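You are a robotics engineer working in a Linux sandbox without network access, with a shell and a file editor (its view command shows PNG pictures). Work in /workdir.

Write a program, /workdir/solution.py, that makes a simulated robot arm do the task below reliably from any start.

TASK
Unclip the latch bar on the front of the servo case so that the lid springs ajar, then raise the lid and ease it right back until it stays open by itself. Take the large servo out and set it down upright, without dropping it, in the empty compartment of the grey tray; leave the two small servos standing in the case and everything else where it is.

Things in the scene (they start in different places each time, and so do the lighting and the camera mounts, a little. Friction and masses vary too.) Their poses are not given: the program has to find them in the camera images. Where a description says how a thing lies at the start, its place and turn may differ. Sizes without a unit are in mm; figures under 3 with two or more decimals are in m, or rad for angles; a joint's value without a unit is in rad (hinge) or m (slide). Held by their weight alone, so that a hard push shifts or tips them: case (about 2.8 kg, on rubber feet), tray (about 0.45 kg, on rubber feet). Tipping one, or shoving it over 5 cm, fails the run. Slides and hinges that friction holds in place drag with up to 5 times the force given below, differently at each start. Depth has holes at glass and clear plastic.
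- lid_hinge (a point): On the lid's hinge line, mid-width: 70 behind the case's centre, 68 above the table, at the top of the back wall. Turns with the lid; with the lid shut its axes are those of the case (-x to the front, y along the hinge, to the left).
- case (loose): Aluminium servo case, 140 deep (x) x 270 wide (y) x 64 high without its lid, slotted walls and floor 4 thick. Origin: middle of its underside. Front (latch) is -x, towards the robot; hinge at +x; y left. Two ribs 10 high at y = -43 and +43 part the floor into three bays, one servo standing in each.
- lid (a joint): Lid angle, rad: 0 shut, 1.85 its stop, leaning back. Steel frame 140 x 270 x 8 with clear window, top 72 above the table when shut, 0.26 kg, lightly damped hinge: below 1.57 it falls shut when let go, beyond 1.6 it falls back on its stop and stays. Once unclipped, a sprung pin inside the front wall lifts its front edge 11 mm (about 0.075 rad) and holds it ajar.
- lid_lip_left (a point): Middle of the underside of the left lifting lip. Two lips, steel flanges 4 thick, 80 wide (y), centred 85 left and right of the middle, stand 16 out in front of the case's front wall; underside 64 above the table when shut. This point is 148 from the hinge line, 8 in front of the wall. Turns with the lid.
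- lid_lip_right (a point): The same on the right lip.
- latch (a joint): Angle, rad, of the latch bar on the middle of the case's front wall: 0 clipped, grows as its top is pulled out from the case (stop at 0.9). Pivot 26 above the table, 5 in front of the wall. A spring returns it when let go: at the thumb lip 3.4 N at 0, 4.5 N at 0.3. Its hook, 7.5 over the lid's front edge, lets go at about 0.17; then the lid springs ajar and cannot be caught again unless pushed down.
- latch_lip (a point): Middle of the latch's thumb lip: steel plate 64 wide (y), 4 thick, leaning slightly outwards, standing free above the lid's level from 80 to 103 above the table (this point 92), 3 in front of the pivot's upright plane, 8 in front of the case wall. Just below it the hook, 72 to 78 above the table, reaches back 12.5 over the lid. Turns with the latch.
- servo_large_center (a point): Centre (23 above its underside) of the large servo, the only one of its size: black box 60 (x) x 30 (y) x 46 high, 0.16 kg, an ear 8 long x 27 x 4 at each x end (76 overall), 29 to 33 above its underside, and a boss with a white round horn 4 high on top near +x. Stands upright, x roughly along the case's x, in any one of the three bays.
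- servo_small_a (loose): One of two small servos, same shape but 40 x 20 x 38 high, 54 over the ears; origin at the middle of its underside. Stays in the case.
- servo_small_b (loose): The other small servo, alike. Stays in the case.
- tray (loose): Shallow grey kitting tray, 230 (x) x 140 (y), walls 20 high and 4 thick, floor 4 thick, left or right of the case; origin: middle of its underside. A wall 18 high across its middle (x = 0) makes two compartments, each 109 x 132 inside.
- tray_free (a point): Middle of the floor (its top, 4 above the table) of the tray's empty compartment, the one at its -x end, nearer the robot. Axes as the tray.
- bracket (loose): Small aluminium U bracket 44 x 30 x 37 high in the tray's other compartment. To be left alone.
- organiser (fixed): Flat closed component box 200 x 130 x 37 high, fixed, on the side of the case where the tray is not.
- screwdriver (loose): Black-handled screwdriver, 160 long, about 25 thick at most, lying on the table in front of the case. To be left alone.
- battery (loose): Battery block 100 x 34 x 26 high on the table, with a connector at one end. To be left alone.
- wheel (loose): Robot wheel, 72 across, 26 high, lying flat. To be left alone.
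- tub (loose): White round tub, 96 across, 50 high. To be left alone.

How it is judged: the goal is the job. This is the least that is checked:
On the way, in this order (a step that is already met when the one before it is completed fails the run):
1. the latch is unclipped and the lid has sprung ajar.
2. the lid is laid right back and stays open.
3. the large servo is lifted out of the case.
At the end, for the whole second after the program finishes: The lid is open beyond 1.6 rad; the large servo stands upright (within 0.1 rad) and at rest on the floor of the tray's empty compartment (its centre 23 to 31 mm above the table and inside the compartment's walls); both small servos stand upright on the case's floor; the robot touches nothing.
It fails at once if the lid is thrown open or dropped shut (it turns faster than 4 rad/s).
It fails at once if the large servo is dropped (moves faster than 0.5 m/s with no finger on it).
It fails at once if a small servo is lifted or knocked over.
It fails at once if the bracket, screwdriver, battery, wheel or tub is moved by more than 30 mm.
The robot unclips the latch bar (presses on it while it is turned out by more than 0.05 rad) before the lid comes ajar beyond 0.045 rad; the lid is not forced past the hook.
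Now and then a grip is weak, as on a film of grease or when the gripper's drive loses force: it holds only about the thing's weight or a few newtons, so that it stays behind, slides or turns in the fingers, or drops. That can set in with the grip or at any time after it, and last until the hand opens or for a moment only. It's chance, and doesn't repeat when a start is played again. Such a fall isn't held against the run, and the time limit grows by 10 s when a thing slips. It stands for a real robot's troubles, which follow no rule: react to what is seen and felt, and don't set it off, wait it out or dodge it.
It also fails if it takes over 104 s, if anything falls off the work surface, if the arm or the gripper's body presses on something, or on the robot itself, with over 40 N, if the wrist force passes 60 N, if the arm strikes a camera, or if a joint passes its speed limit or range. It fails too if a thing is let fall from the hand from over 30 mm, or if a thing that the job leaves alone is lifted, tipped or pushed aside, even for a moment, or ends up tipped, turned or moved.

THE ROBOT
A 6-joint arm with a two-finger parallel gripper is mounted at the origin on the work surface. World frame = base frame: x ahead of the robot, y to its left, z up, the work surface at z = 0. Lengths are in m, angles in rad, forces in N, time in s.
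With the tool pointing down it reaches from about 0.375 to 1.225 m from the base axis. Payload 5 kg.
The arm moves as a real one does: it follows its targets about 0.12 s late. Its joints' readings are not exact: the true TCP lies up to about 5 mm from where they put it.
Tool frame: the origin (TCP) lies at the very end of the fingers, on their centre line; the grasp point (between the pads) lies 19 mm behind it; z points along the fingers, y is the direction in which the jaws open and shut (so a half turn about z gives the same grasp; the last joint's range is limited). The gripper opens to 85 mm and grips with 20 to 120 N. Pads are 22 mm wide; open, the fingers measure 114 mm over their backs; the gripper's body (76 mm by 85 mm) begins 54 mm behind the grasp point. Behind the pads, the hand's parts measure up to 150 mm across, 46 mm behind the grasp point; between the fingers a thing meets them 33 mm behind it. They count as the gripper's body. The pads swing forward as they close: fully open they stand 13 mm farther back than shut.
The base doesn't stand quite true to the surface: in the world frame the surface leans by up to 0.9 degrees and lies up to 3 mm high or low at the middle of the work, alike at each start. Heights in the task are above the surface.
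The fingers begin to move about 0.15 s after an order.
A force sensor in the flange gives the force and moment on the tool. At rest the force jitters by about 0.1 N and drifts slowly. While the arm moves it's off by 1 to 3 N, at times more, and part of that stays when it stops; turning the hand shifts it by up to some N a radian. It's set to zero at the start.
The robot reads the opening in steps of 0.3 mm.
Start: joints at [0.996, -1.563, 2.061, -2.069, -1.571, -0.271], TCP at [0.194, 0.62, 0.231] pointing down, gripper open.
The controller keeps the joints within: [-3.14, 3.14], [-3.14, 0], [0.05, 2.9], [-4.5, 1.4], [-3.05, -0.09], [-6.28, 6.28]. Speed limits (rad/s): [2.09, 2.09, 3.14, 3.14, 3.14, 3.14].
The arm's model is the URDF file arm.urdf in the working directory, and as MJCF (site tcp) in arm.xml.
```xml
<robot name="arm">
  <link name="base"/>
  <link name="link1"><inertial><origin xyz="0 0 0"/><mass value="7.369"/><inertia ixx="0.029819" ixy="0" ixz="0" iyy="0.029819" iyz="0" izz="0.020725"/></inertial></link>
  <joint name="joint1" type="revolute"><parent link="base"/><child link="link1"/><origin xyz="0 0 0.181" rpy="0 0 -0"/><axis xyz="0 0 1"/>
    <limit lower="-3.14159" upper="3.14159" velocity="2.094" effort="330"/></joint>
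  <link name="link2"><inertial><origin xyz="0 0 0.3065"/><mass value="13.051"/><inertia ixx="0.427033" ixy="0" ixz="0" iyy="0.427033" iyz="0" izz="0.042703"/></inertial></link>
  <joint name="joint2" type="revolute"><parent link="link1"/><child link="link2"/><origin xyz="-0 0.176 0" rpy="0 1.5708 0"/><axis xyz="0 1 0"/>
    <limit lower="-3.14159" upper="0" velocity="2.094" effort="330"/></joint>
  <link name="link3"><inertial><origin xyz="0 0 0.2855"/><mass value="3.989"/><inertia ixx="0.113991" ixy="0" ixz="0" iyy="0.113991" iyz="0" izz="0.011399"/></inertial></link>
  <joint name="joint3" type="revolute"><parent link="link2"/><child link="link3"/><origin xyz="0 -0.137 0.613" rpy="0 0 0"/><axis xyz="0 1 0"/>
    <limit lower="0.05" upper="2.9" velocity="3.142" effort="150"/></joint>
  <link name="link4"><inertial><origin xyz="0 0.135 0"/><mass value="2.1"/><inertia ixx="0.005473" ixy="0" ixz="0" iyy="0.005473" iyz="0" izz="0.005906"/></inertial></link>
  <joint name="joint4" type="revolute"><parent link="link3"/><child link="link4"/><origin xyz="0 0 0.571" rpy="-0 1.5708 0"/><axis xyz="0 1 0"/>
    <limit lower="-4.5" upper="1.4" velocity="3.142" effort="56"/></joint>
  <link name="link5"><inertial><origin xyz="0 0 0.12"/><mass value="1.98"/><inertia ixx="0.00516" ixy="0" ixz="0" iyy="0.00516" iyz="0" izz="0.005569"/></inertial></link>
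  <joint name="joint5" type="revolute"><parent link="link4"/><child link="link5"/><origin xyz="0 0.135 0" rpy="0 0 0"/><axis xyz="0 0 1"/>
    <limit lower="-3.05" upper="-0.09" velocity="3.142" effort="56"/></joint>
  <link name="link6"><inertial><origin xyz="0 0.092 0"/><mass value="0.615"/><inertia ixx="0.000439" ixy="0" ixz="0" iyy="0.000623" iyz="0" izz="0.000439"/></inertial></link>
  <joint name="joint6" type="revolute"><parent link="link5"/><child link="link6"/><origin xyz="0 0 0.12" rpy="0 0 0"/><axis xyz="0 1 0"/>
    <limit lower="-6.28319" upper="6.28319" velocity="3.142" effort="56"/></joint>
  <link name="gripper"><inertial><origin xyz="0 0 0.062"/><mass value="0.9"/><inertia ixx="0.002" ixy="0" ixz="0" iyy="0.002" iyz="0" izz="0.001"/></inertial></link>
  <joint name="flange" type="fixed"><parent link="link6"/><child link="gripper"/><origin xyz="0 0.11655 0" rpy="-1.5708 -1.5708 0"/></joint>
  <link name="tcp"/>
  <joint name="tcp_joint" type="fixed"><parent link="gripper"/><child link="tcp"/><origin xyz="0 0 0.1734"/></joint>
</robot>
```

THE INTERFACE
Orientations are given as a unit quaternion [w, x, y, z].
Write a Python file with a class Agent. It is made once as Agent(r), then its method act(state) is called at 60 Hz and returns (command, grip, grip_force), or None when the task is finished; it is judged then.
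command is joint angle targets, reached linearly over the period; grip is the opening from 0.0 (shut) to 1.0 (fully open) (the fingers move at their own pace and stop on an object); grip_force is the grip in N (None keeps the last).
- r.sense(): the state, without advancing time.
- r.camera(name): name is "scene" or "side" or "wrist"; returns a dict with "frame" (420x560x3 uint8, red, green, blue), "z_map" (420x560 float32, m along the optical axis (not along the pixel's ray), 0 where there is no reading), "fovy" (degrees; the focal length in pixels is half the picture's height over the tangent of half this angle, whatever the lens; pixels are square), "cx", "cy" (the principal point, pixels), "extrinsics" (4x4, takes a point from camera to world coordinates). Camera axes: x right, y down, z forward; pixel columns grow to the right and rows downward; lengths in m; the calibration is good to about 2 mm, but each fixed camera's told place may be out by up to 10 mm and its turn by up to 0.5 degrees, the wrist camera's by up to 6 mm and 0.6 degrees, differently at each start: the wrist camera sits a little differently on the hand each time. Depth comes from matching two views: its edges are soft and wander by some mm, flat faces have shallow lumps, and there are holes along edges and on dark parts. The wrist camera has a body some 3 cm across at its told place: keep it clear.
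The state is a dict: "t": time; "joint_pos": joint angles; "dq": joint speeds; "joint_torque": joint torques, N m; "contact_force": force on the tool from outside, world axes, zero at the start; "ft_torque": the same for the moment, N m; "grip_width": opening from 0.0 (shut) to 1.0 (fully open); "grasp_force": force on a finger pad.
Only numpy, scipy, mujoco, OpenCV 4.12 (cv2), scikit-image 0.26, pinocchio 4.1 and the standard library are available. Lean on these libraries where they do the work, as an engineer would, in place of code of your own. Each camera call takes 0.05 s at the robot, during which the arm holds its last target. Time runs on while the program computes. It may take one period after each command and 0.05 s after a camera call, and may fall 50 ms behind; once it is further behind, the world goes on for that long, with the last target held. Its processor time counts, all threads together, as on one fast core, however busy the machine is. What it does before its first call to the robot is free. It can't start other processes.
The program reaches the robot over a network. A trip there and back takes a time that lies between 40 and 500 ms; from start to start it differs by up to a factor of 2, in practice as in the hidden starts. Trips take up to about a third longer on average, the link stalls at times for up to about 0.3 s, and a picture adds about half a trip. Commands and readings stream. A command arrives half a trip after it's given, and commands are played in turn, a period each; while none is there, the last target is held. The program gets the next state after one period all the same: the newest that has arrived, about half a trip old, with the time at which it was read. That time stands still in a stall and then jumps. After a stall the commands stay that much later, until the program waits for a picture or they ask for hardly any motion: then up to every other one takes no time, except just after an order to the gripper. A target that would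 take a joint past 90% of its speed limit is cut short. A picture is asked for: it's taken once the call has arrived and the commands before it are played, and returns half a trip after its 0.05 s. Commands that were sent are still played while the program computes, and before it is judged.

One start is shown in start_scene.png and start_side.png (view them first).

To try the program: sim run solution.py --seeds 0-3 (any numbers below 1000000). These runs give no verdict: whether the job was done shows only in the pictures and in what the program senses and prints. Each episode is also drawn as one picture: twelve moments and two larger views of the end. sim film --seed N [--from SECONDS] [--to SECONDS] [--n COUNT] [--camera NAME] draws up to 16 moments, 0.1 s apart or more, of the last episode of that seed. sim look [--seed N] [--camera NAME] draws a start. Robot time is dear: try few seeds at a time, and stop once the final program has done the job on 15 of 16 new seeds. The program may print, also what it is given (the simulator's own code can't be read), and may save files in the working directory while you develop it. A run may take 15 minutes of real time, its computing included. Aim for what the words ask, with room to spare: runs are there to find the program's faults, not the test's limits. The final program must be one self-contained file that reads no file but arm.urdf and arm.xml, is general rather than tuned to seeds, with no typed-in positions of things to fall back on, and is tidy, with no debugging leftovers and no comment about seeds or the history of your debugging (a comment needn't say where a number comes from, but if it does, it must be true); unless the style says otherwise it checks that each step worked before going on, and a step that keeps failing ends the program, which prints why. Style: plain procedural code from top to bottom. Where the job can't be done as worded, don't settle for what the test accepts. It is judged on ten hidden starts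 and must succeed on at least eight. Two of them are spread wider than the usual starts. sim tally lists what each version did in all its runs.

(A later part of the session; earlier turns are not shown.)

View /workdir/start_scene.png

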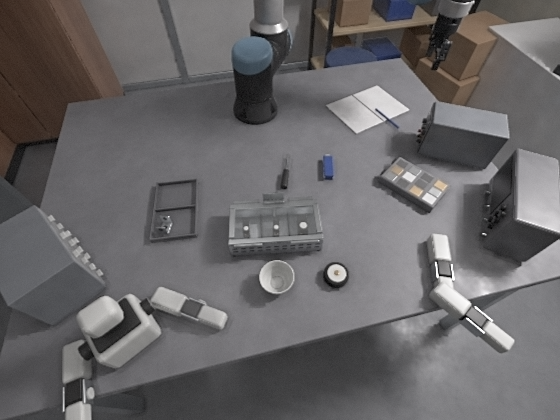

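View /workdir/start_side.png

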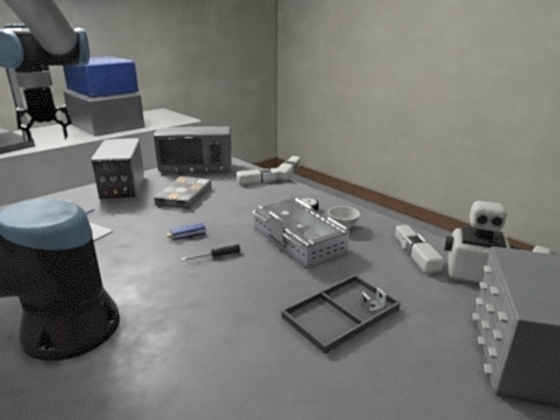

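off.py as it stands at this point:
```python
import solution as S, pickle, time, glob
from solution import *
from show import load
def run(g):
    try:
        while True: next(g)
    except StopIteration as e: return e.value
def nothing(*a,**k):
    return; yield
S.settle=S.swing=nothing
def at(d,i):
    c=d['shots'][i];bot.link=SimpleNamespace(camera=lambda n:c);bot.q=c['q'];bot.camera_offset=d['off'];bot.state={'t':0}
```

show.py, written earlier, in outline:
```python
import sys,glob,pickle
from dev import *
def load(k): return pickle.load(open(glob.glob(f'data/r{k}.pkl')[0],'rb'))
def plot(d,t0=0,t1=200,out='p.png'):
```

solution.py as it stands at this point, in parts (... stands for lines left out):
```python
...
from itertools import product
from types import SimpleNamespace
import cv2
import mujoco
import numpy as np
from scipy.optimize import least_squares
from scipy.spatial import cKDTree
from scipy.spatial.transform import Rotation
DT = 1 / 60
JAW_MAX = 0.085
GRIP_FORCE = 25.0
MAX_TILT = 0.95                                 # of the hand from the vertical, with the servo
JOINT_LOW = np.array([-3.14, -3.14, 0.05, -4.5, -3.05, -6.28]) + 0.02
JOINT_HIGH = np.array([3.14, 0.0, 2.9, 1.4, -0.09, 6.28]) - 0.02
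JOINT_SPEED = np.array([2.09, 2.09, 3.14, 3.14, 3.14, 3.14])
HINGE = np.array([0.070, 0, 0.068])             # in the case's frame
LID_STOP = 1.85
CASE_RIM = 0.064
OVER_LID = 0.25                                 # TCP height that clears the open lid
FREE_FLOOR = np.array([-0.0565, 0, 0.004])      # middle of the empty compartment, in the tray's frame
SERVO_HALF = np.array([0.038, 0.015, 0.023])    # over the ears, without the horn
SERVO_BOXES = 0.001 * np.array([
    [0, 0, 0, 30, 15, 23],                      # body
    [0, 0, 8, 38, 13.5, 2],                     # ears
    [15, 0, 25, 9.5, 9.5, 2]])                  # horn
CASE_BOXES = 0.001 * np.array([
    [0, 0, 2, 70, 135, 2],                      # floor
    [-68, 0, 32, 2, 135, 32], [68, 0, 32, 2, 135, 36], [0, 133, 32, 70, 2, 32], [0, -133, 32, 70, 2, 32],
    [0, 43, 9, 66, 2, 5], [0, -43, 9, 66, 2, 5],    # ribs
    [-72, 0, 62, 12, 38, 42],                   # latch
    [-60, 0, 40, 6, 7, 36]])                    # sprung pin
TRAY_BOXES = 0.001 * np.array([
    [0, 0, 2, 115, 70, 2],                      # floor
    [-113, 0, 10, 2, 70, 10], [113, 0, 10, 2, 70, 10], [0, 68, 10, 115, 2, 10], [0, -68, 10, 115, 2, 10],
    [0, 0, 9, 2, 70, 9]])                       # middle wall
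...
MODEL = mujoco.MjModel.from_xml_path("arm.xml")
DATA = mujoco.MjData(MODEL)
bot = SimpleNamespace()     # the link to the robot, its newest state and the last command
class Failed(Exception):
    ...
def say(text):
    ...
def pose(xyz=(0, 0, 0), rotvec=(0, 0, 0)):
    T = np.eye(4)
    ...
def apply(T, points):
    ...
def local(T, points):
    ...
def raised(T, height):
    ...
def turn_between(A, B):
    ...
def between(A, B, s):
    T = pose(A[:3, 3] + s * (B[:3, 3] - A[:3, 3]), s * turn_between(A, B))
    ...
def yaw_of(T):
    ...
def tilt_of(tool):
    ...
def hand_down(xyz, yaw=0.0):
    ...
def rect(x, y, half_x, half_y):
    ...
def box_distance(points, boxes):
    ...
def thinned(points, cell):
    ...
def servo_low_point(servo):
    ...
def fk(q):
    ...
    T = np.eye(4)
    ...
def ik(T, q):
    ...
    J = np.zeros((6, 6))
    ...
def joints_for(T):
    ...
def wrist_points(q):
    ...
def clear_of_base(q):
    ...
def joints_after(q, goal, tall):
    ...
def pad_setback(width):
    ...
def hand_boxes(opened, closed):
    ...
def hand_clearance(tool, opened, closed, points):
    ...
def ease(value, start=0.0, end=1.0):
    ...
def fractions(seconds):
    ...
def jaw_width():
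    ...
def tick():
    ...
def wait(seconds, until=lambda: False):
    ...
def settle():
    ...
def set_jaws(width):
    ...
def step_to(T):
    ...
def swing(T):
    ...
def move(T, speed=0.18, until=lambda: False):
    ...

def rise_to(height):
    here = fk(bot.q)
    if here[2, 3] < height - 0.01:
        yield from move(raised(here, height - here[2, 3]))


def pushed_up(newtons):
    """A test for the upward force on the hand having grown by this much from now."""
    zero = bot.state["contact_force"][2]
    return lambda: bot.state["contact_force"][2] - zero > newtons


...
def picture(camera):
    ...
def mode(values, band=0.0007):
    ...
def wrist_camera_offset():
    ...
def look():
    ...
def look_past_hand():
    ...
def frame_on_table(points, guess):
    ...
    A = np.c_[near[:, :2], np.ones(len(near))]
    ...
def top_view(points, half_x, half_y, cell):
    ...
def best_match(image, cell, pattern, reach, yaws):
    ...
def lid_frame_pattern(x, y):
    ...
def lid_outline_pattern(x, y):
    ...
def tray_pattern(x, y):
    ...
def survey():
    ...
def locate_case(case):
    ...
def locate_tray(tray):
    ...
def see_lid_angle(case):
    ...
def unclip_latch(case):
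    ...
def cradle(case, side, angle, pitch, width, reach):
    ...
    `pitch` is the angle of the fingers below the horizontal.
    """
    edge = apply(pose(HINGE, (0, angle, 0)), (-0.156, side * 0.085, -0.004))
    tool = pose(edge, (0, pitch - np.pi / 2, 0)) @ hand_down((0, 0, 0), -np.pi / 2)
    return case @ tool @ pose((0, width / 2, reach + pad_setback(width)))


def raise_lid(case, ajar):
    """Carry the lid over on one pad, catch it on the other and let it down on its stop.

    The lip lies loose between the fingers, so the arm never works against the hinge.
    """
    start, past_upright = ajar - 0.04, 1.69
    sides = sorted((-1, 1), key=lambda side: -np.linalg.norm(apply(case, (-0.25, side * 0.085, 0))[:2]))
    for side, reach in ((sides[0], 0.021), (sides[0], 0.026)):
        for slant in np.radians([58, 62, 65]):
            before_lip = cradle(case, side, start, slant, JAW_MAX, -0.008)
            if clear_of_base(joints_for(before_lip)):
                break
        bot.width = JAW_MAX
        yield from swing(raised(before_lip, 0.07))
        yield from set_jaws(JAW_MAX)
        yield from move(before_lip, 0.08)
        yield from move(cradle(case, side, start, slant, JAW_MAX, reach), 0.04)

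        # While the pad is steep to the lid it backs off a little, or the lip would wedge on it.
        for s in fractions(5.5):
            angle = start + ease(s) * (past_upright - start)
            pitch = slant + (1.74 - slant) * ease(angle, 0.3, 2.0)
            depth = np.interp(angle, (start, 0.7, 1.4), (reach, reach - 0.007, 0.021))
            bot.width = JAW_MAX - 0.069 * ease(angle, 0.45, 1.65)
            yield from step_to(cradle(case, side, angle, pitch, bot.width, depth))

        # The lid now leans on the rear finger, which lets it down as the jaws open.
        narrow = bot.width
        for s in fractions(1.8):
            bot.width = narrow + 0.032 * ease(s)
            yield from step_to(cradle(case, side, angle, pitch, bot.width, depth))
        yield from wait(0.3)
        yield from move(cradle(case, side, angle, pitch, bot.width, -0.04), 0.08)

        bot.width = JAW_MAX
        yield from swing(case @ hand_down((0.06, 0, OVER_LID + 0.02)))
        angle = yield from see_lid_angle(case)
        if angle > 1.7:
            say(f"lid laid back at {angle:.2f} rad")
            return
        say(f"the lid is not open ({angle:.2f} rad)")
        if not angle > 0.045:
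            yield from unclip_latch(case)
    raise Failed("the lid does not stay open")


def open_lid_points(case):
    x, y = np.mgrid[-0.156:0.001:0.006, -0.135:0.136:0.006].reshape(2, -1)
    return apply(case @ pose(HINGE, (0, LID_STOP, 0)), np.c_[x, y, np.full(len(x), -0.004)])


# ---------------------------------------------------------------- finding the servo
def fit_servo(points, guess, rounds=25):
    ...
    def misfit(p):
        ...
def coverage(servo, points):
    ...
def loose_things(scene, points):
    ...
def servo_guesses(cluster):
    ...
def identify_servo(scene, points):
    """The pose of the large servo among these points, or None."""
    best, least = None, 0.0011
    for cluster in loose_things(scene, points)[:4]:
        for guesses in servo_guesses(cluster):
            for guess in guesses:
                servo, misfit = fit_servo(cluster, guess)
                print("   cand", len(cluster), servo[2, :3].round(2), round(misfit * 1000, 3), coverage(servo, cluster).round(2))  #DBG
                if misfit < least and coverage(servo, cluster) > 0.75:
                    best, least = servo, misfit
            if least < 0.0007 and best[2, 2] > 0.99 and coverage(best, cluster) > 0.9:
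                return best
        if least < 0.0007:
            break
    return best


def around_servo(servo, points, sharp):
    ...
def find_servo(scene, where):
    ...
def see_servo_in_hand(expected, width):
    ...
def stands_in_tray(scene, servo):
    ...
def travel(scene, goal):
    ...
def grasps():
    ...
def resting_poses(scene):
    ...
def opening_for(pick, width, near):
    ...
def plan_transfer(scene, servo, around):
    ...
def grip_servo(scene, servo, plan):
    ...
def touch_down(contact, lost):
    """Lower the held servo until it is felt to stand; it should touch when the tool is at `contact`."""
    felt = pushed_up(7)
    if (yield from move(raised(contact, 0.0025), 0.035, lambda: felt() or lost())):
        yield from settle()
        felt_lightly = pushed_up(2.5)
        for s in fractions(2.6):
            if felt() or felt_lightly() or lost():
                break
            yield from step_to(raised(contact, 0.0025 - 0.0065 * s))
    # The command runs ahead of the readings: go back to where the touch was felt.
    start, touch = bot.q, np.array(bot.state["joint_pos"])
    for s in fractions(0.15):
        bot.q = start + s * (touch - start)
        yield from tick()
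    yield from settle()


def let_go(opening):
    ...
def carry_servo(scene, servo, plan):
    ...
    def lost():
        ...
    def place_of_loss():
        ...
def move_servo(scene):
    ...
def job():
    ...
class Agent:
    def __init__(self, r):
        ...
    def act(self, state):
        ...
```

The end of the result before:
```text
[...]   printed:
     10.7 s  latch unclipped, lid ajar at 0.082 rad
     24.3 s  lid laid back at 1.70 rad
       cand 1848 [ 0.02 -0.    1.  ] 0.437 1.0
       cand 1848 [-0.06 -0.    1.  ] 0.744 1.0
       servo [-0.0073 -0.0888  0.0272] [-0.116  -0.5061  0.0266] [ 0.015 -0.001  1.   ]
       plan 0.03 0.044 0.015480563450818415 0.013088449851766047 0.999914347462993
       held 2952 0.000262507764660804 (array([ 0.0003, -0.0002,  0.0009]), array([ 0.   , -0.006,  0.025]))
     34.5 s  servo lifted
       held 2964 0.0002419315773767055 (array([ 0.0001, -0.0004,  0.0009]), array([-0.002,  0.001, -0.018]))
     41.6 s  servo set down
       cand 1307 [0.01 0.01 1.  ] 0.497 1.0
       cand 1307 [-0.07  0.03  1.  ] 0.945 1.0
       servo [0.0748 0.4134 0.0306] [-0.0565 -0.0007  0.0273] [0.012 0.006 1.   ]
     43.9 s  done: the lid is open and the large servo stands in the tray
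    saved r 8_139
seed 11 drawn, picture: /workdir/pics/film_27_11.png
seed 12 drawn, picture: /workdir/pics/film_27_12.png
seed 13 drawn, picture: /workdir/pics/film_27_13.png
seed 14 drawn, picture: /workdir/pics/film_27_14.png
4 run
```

```bash
cd /workdir; cat > t2.py <<'E'
from off import *
from show import plot,shots
ims=[]
for key,idx in (('10_73',(4,5,7)),('8_139',(4,6,7))):
    d=load(key)
    at(d,1);case,tray,tall=survey();at(d,2);case=run(locate_case(case))
    row=[]
    for i in idx:
        at(d,i);p,s=run(look_past_hand());p=local(case,p[s])*1000;p=p[abs(p[:,1])<135]
        im=np.zeros((720,630,3),np.uint8);P=lambda x,z:(int((x+60)*3),int((240-z)*3))
        for a in (1.57,1.69,1.85): cv2.line(im,P(70,68),P(70-156*np.cos(a),68+156*np.sin(a)),(0,0,255))
        for x,_,z in p[::2]: cv2.circle(im,P(x,z),0,(255,255,255))
        cv2.putText(im,'%.1f'%d['shots'][i]['t'],(10,30),0,1,(0,255,255));row.append(im)
    ims.append(np.hstack(row))
cv2.imwrite('v.png',np.vstack(ims));plot(load('10_73'),10,60)
E
python t2.py >/dev/null
```

View /workdir/v.png

View /workdir/p.png

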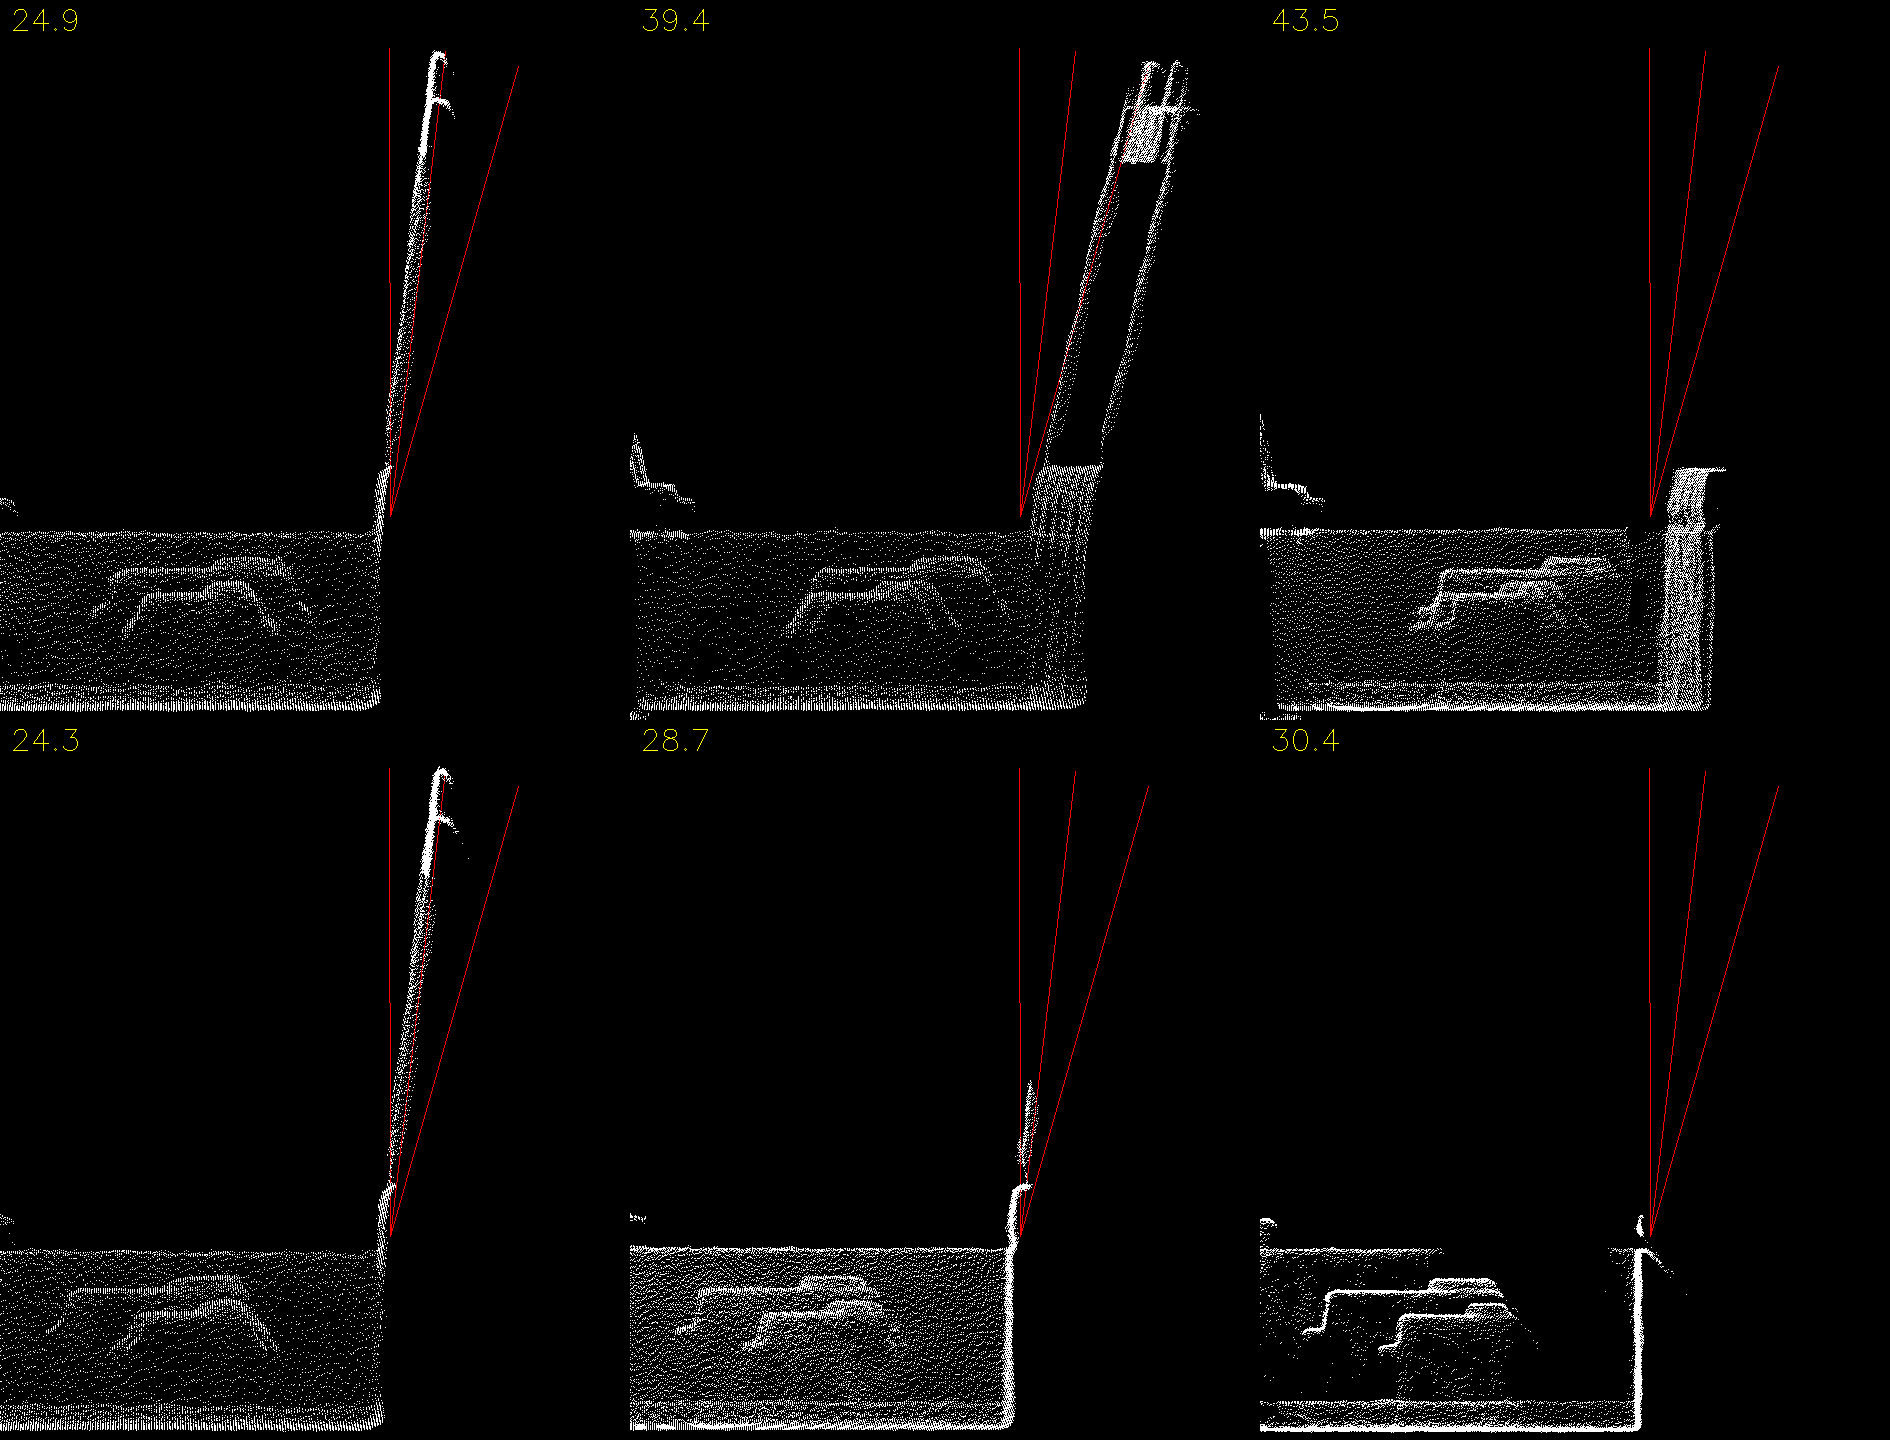

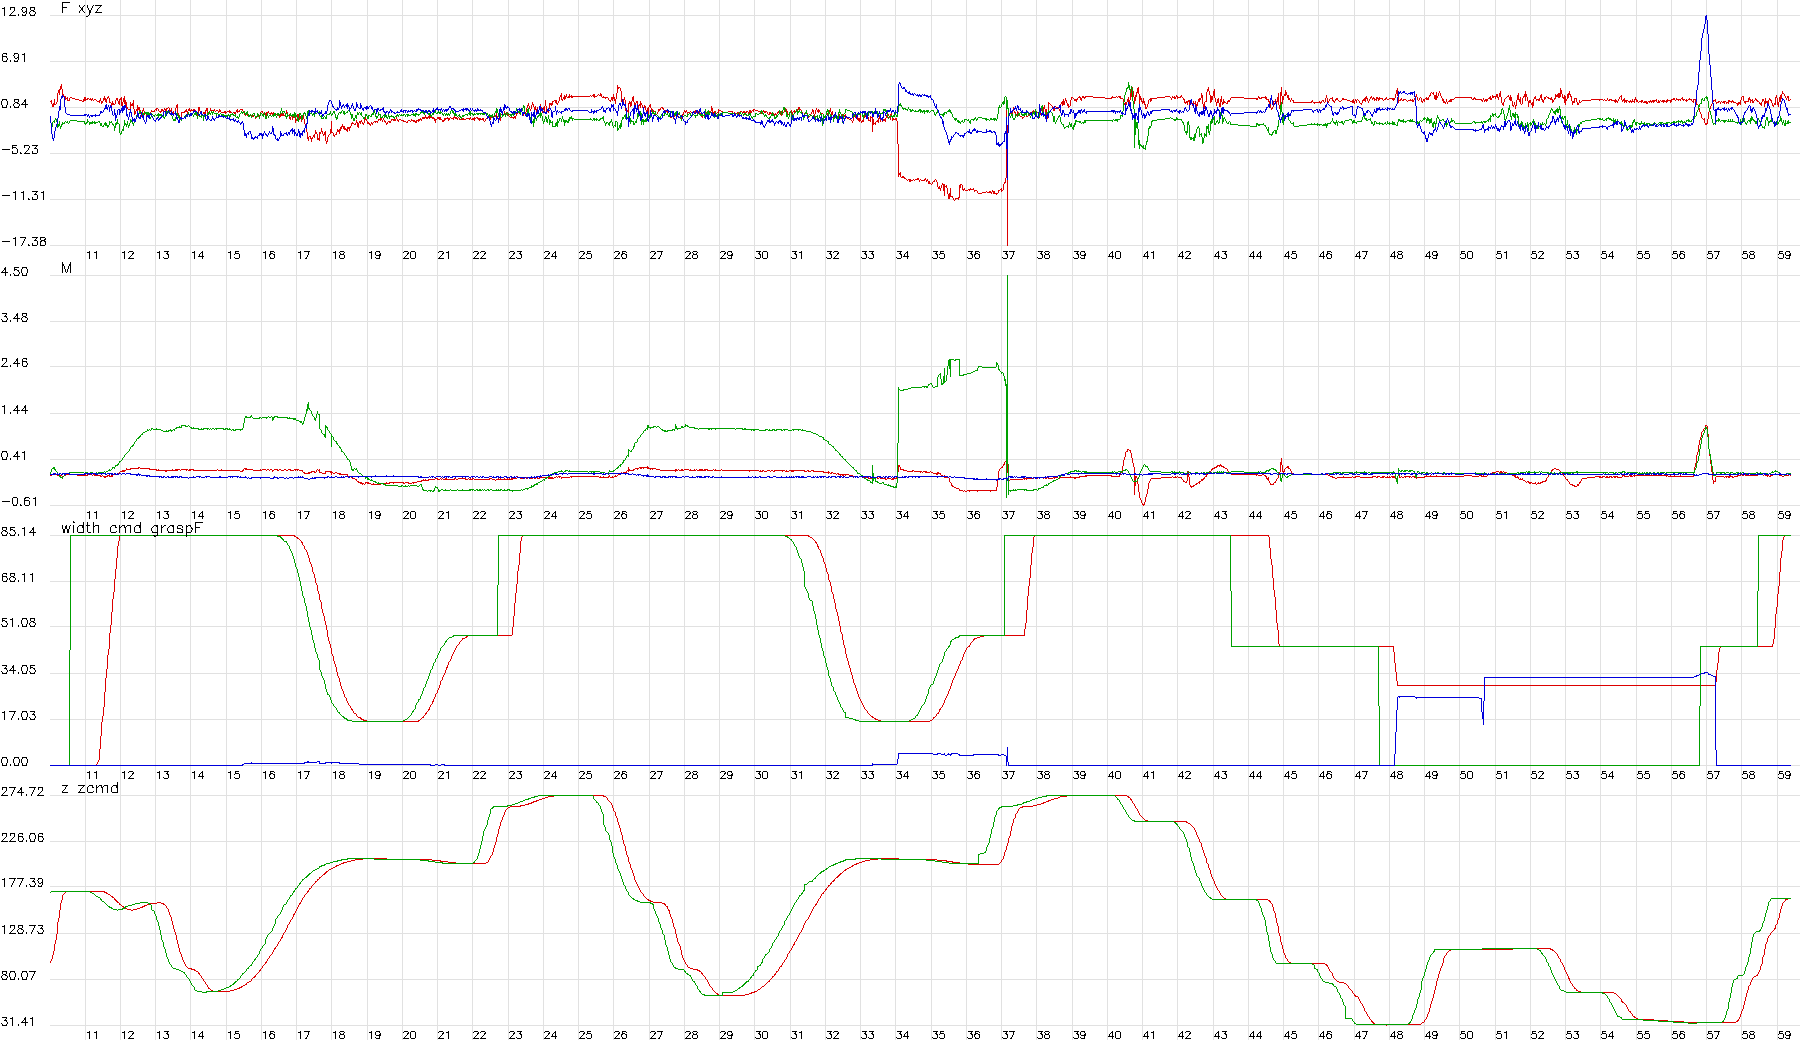

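```bash
cd /workdir; python - <<'E'
s=open('solution.py').read()
i=s.index("def raise_lid");j=s.index("def open_lid_points")
s=s[:i]+'''def swing_lid(case, ajar, reach):
    """Slip one pad under a lifting lip and carry the lid over until it is felt to meet its stop.

    The lip lies loose between the fingers, so the arm never works against the hinge,
    and the rear finger holds the lid back if it tips over by itself.
    """
    start, near_stop = ajar - 0.04, LID_STOP - 0.022
    side = max((-1, 1), key=lambda side: np.linalg.norm(apply(case, (-0.25, side * 0.085, 0))[:2]))
    for slant in np.radians([58, 62, 65]):
        before_lip = cradle(case, side, start, slant, JAW_MAX, -0.008)
        if clear_of_base(joints_for(before_lip)):
            break
    bot.width = JAW_MAX
    yield from swing(raised(before_lip, 0.07))
    yield from set_jaws(JAW_MAX)
    yield from move(before_lip, 0.08)
    yield from move(cradle(case, side, start, slant, JAW_MAX, reach), 0.04)

    def follow(angle):
        # While the pad is steep to the lid it backs off a little, or the lip would wedge on it.
        depth = np.interp(angle, (start, 0.7, 1.4), (reach, reach - 0.007, 0.021))
        pitch = slant + (LID_STOP + 0.02 - slant) * ease(angle, 0.3, 2.1)
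        bot.width = JAW_MAX - 0.069 * ease(angle, 0.45, 1.65)
        yield from step_to(cradle(case, side, angle, pitch, bot.width, depth))

    for s in fractions(6.0):
        yield from follow(start + ease(s) * (near_stop - start))
    yield from settle()
    moment = np.array(bot.state["ft_torque"])
    for s in fractions(4.0):
        if (bot.state["ft_torque"] - moment) @ case[:3, 1] > 0.3:
            break
        yield from follow(near_stop + 0.04 * s)
    yield from ease_off()
    yield from set_jaws(0.04)
    yield from move(fk(bot.q) @ pose((0, 0, -0.06)), 0.08)


def raise_lid(case, ajar):
    for reach in (0.021, 0.026):
        yield from swing_lid(case, ajar, reach)
        bot.width = JAW_MAX
        yield from swing(case @ hand_down((0.07, 0, OVER_LID + 0.02)))
        angle = yield from see_lid_angle(case)
        if angle > 1.7:
            say(f"lid laid back at {angle:.2f} rad")
            return
        if not angle < 0.2:
            raise Failed(f"the lid is neither down nor right back ({angle:.2f} rad)")
        say("the finger has missed the lifting lip")
        ajar = angle if angle > 0.045 else (yield from unclip_latch(case))
    raise Failed("the lid does not come up")


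'''+s[j:]
a='''    # The command runs ahead of the readings: go back to where the touch was felt.
    start, touch = bot.q, np.array(bot.state["joint_pos"])
    for s in fractions(0.15):
        bot.q = start + s * (touch - start)
        yield from tick()
    yield from settle()
'''
assert a in s
s=s.replace(a,"    yield from ease_off()\n    yield from settle()\n")
s=s.replace('''def pushed_up(''','''def ease_off():
    """The commands run ahead of the readings: go back to where the newest reading was taken."""
    start, touch = bot.q, np.array(bot.state["joint_pos"])
    for s in fractions(max(0.15, np.abs(touch - start).max() / 0.3)):
        bot.q = start + s * (touch - start)
        yield from tick()


def pushed_up(''')
s=s.replace('''                print("   cand"''','''                if misfit < 0.0013 and coverage(servo, cluster) > 0.6: print("   cand"''')
open('solution.py','w').write(s)
E
cat solution.py rec.py > try.py; sim run try.py --seeds 4,6,11,16 | grep -v drawn
```

```text
seed 4: ran (51.99 s, 1.15 s of it while the program computed)
  peaks (forces smoothed over 0.04 s; joint_speed as a share of its limit): {'wrist_N': 13.26, 'joint_speed': 0.58}
  printed:
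     10.7 s  latch unclipped, lid ajar at 0.073 rad
     27.6 s  lid laid back at 1.85 rad
       cand 1330 [-0.08  0.01  1.  ] 0.936 1.0
       cand 1330 [ 0.02 -0.02  1.  ] 0.425 1.0
       servo [0.0064 0.0821 0.026 ] [0.021  0.5479 0.029 ] [ 0.016 -0.02   1.   ]
       plan 0.03 0.044 0.025903748454635837 0.017005044833049304 0.9998554177092538
       held 2423 0.0002880951880809516 (array([ 0.0001, -0.0004,  0.0013]), array([0.004, 0.005, 0.003]))
     38.6 s  servo lifted
       held 2423 0.000286259270166779 (array([ 0.0001, -0.0004,  0.0013]), array([-0.007,  0.   , -0.029]))
     47.3 s  servo set down
       cand 1190 [-0.08 -0.06  0.99] 0.947 0.98
       cand 1190 [0.02 0.01 1.  ] 0.437 1.0
       servo [-0.0691 -0.4669  0.0261] [-0.0559 -0.0009  0.0263] [0.016 0.012 1.   ]
     50.0 s  done: the lid is open and the large servo stands in the tray
    saved r 13_100
seed 6: ran (49.86 s, 1.27 s of it while the program computed)
  peaks (forces smoothed over 0.04 s; joint_speed as a share of its limit): {'wrist_N': 13.31, 'joint_speed': 0.58}
  printed:
     10.7 s  latch unclipped, lid ajar at 0.077 rad
     26.7 s  lid laid back at 1.85 rad
       cand 1337 [-0.06 -0.01  1.  ] 0.899 1.0
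       cand 1337 [ 0.02 -0.01  1.  ] 0.432 1.0
       servo [-0.006   0.0878  0.0265] [ 0.1003 -0.3296  0.025 ] [ 0.016 -0.01   1.   ]
       plan 0.03 0.044 0.018792033901846892 0.016771711693730387 0.9998593581402436
       held 2867 0.00025952510619084326 (array([0.0002, 0.0004, 0.0011]), array([ 0.004, -0.003, -0.004]))
     37.9 s  servo lifted
       held 2916 0.00025034283242216415 (array([ 0.0002, -0.    ,  0.0011]), array([ 0.001, -0.   , -0.002]))
     45.3 s  servo set down
       cand 1283 [-0.08 -0.04  1.  ] 0.985 1.0
       cand 1283 [0.01 0.01 1.  ] 0.434 1.0
       servo [-0.1509  0.4223  0.0301] [-0.0555 -0.      0.027 ] [0.013 0.005 1.   ]
     47.8 s  done: the lid is open and the large servo stands in the tray
    saved r 11_193
seed 11: ran (51.95 s, 1.83 s of it while the program computed)
  peaks (forces smoothed over 0.04 s; joint_speed as a share of its limit): {'wrist_N': 15.84, 'joint_speed': 0.58}
  printed:
     11.2 s  latch unclipped, lid ajar at 0.073 rad
     27.1 s  lid laid back at 1.85 rad
       cand 1985 [-0.08 -0.01  1.  ] 0.822 1.0
       cand 1985 [0.01 0.01 1.  ] 0.503 1.0
       servo [ 0.001  -0.0891  0.0268] [ 0.3273 -0.5797  0.0321] [0.013 0.01  1.   ]
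       plan 0.03 0.044 0.01660906211405178 0.02176788269190399 0.9997630889966174
       held 2897 0.00023466664056399973 (array([0.0005, 0.0003, 0.0009]), array([-0.003, -0.001,  0.002]))
     38.6 s  servo lifted
       held 2807 0.0002625914956074174 (array([0.0004, 0.0004, 0.0009]), array([-0.002,  0.001,  0.   ]))
     47.6 s  servo set down
       cand 1185 [-0.08  0.03  1.  ] 0.98 0.96
       cand 1185 [0.01 0.02 1.  ] 0.488 1.0
       servo [-0.3936  0.4844  0.0263] [-0.0558  0.0016  0.0272] [0.011 0.024 1.   ]
     50.1 s  done: the lid is open and the large servo stands in the tray
    saved r 14_499
seed 16: ran (51.08 s, 1.48 s of it while the program computed)
  peaks (forces smoothed over 0.04 s; joint_speed as a share of its limit): {'wrist_N': 21.84, 'joint_speed': 0.58}
  printed:
     10.8 s  latch unclipped, lid ajar at 0.083 rad
     27.2 s  lid laid back at 1.85 rad
       cand 1268 [0.02 0.01 1.  ] 0.402 1.0
       cand 1268 [-0.06 -0.01  1.  ] 0.894 1.0
       servo [-0.006   0.0849  0.0271] [0.2524 0.5127 0.0276] [0.017 0.007 1.   ]
       plan 0.03 0.044 0.01883691592017796 0.015240392627291655 0.9998838674641469
       held 3027 0.00023722977108581135 (array([ 0.0004, -0.    ,  0.0009]), array([-0.001,  0.002,  0.001]))
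     38.2 s  servo lifted
       held 3041 0.00023228580718053746 (array([0.0003, 0.0002, 0.0009]), array([ 0.001, -0.001, -0.001]))
     46.7 s  servo set down
       cand 1212 [0.01 0.02 1.  ] 0.451 1.0
       cand 1212 [-0.06 -0.03  1.  ] 0.902 1.0
       servo [-0.149  -0.497   0.0298] [-0.0561 -0.0009  0.0274] [0.013 0.021 1.   ]
     49.2 s  done: the lid is open and the large servo stands in the tray
    saved r 12_855
4 run
```

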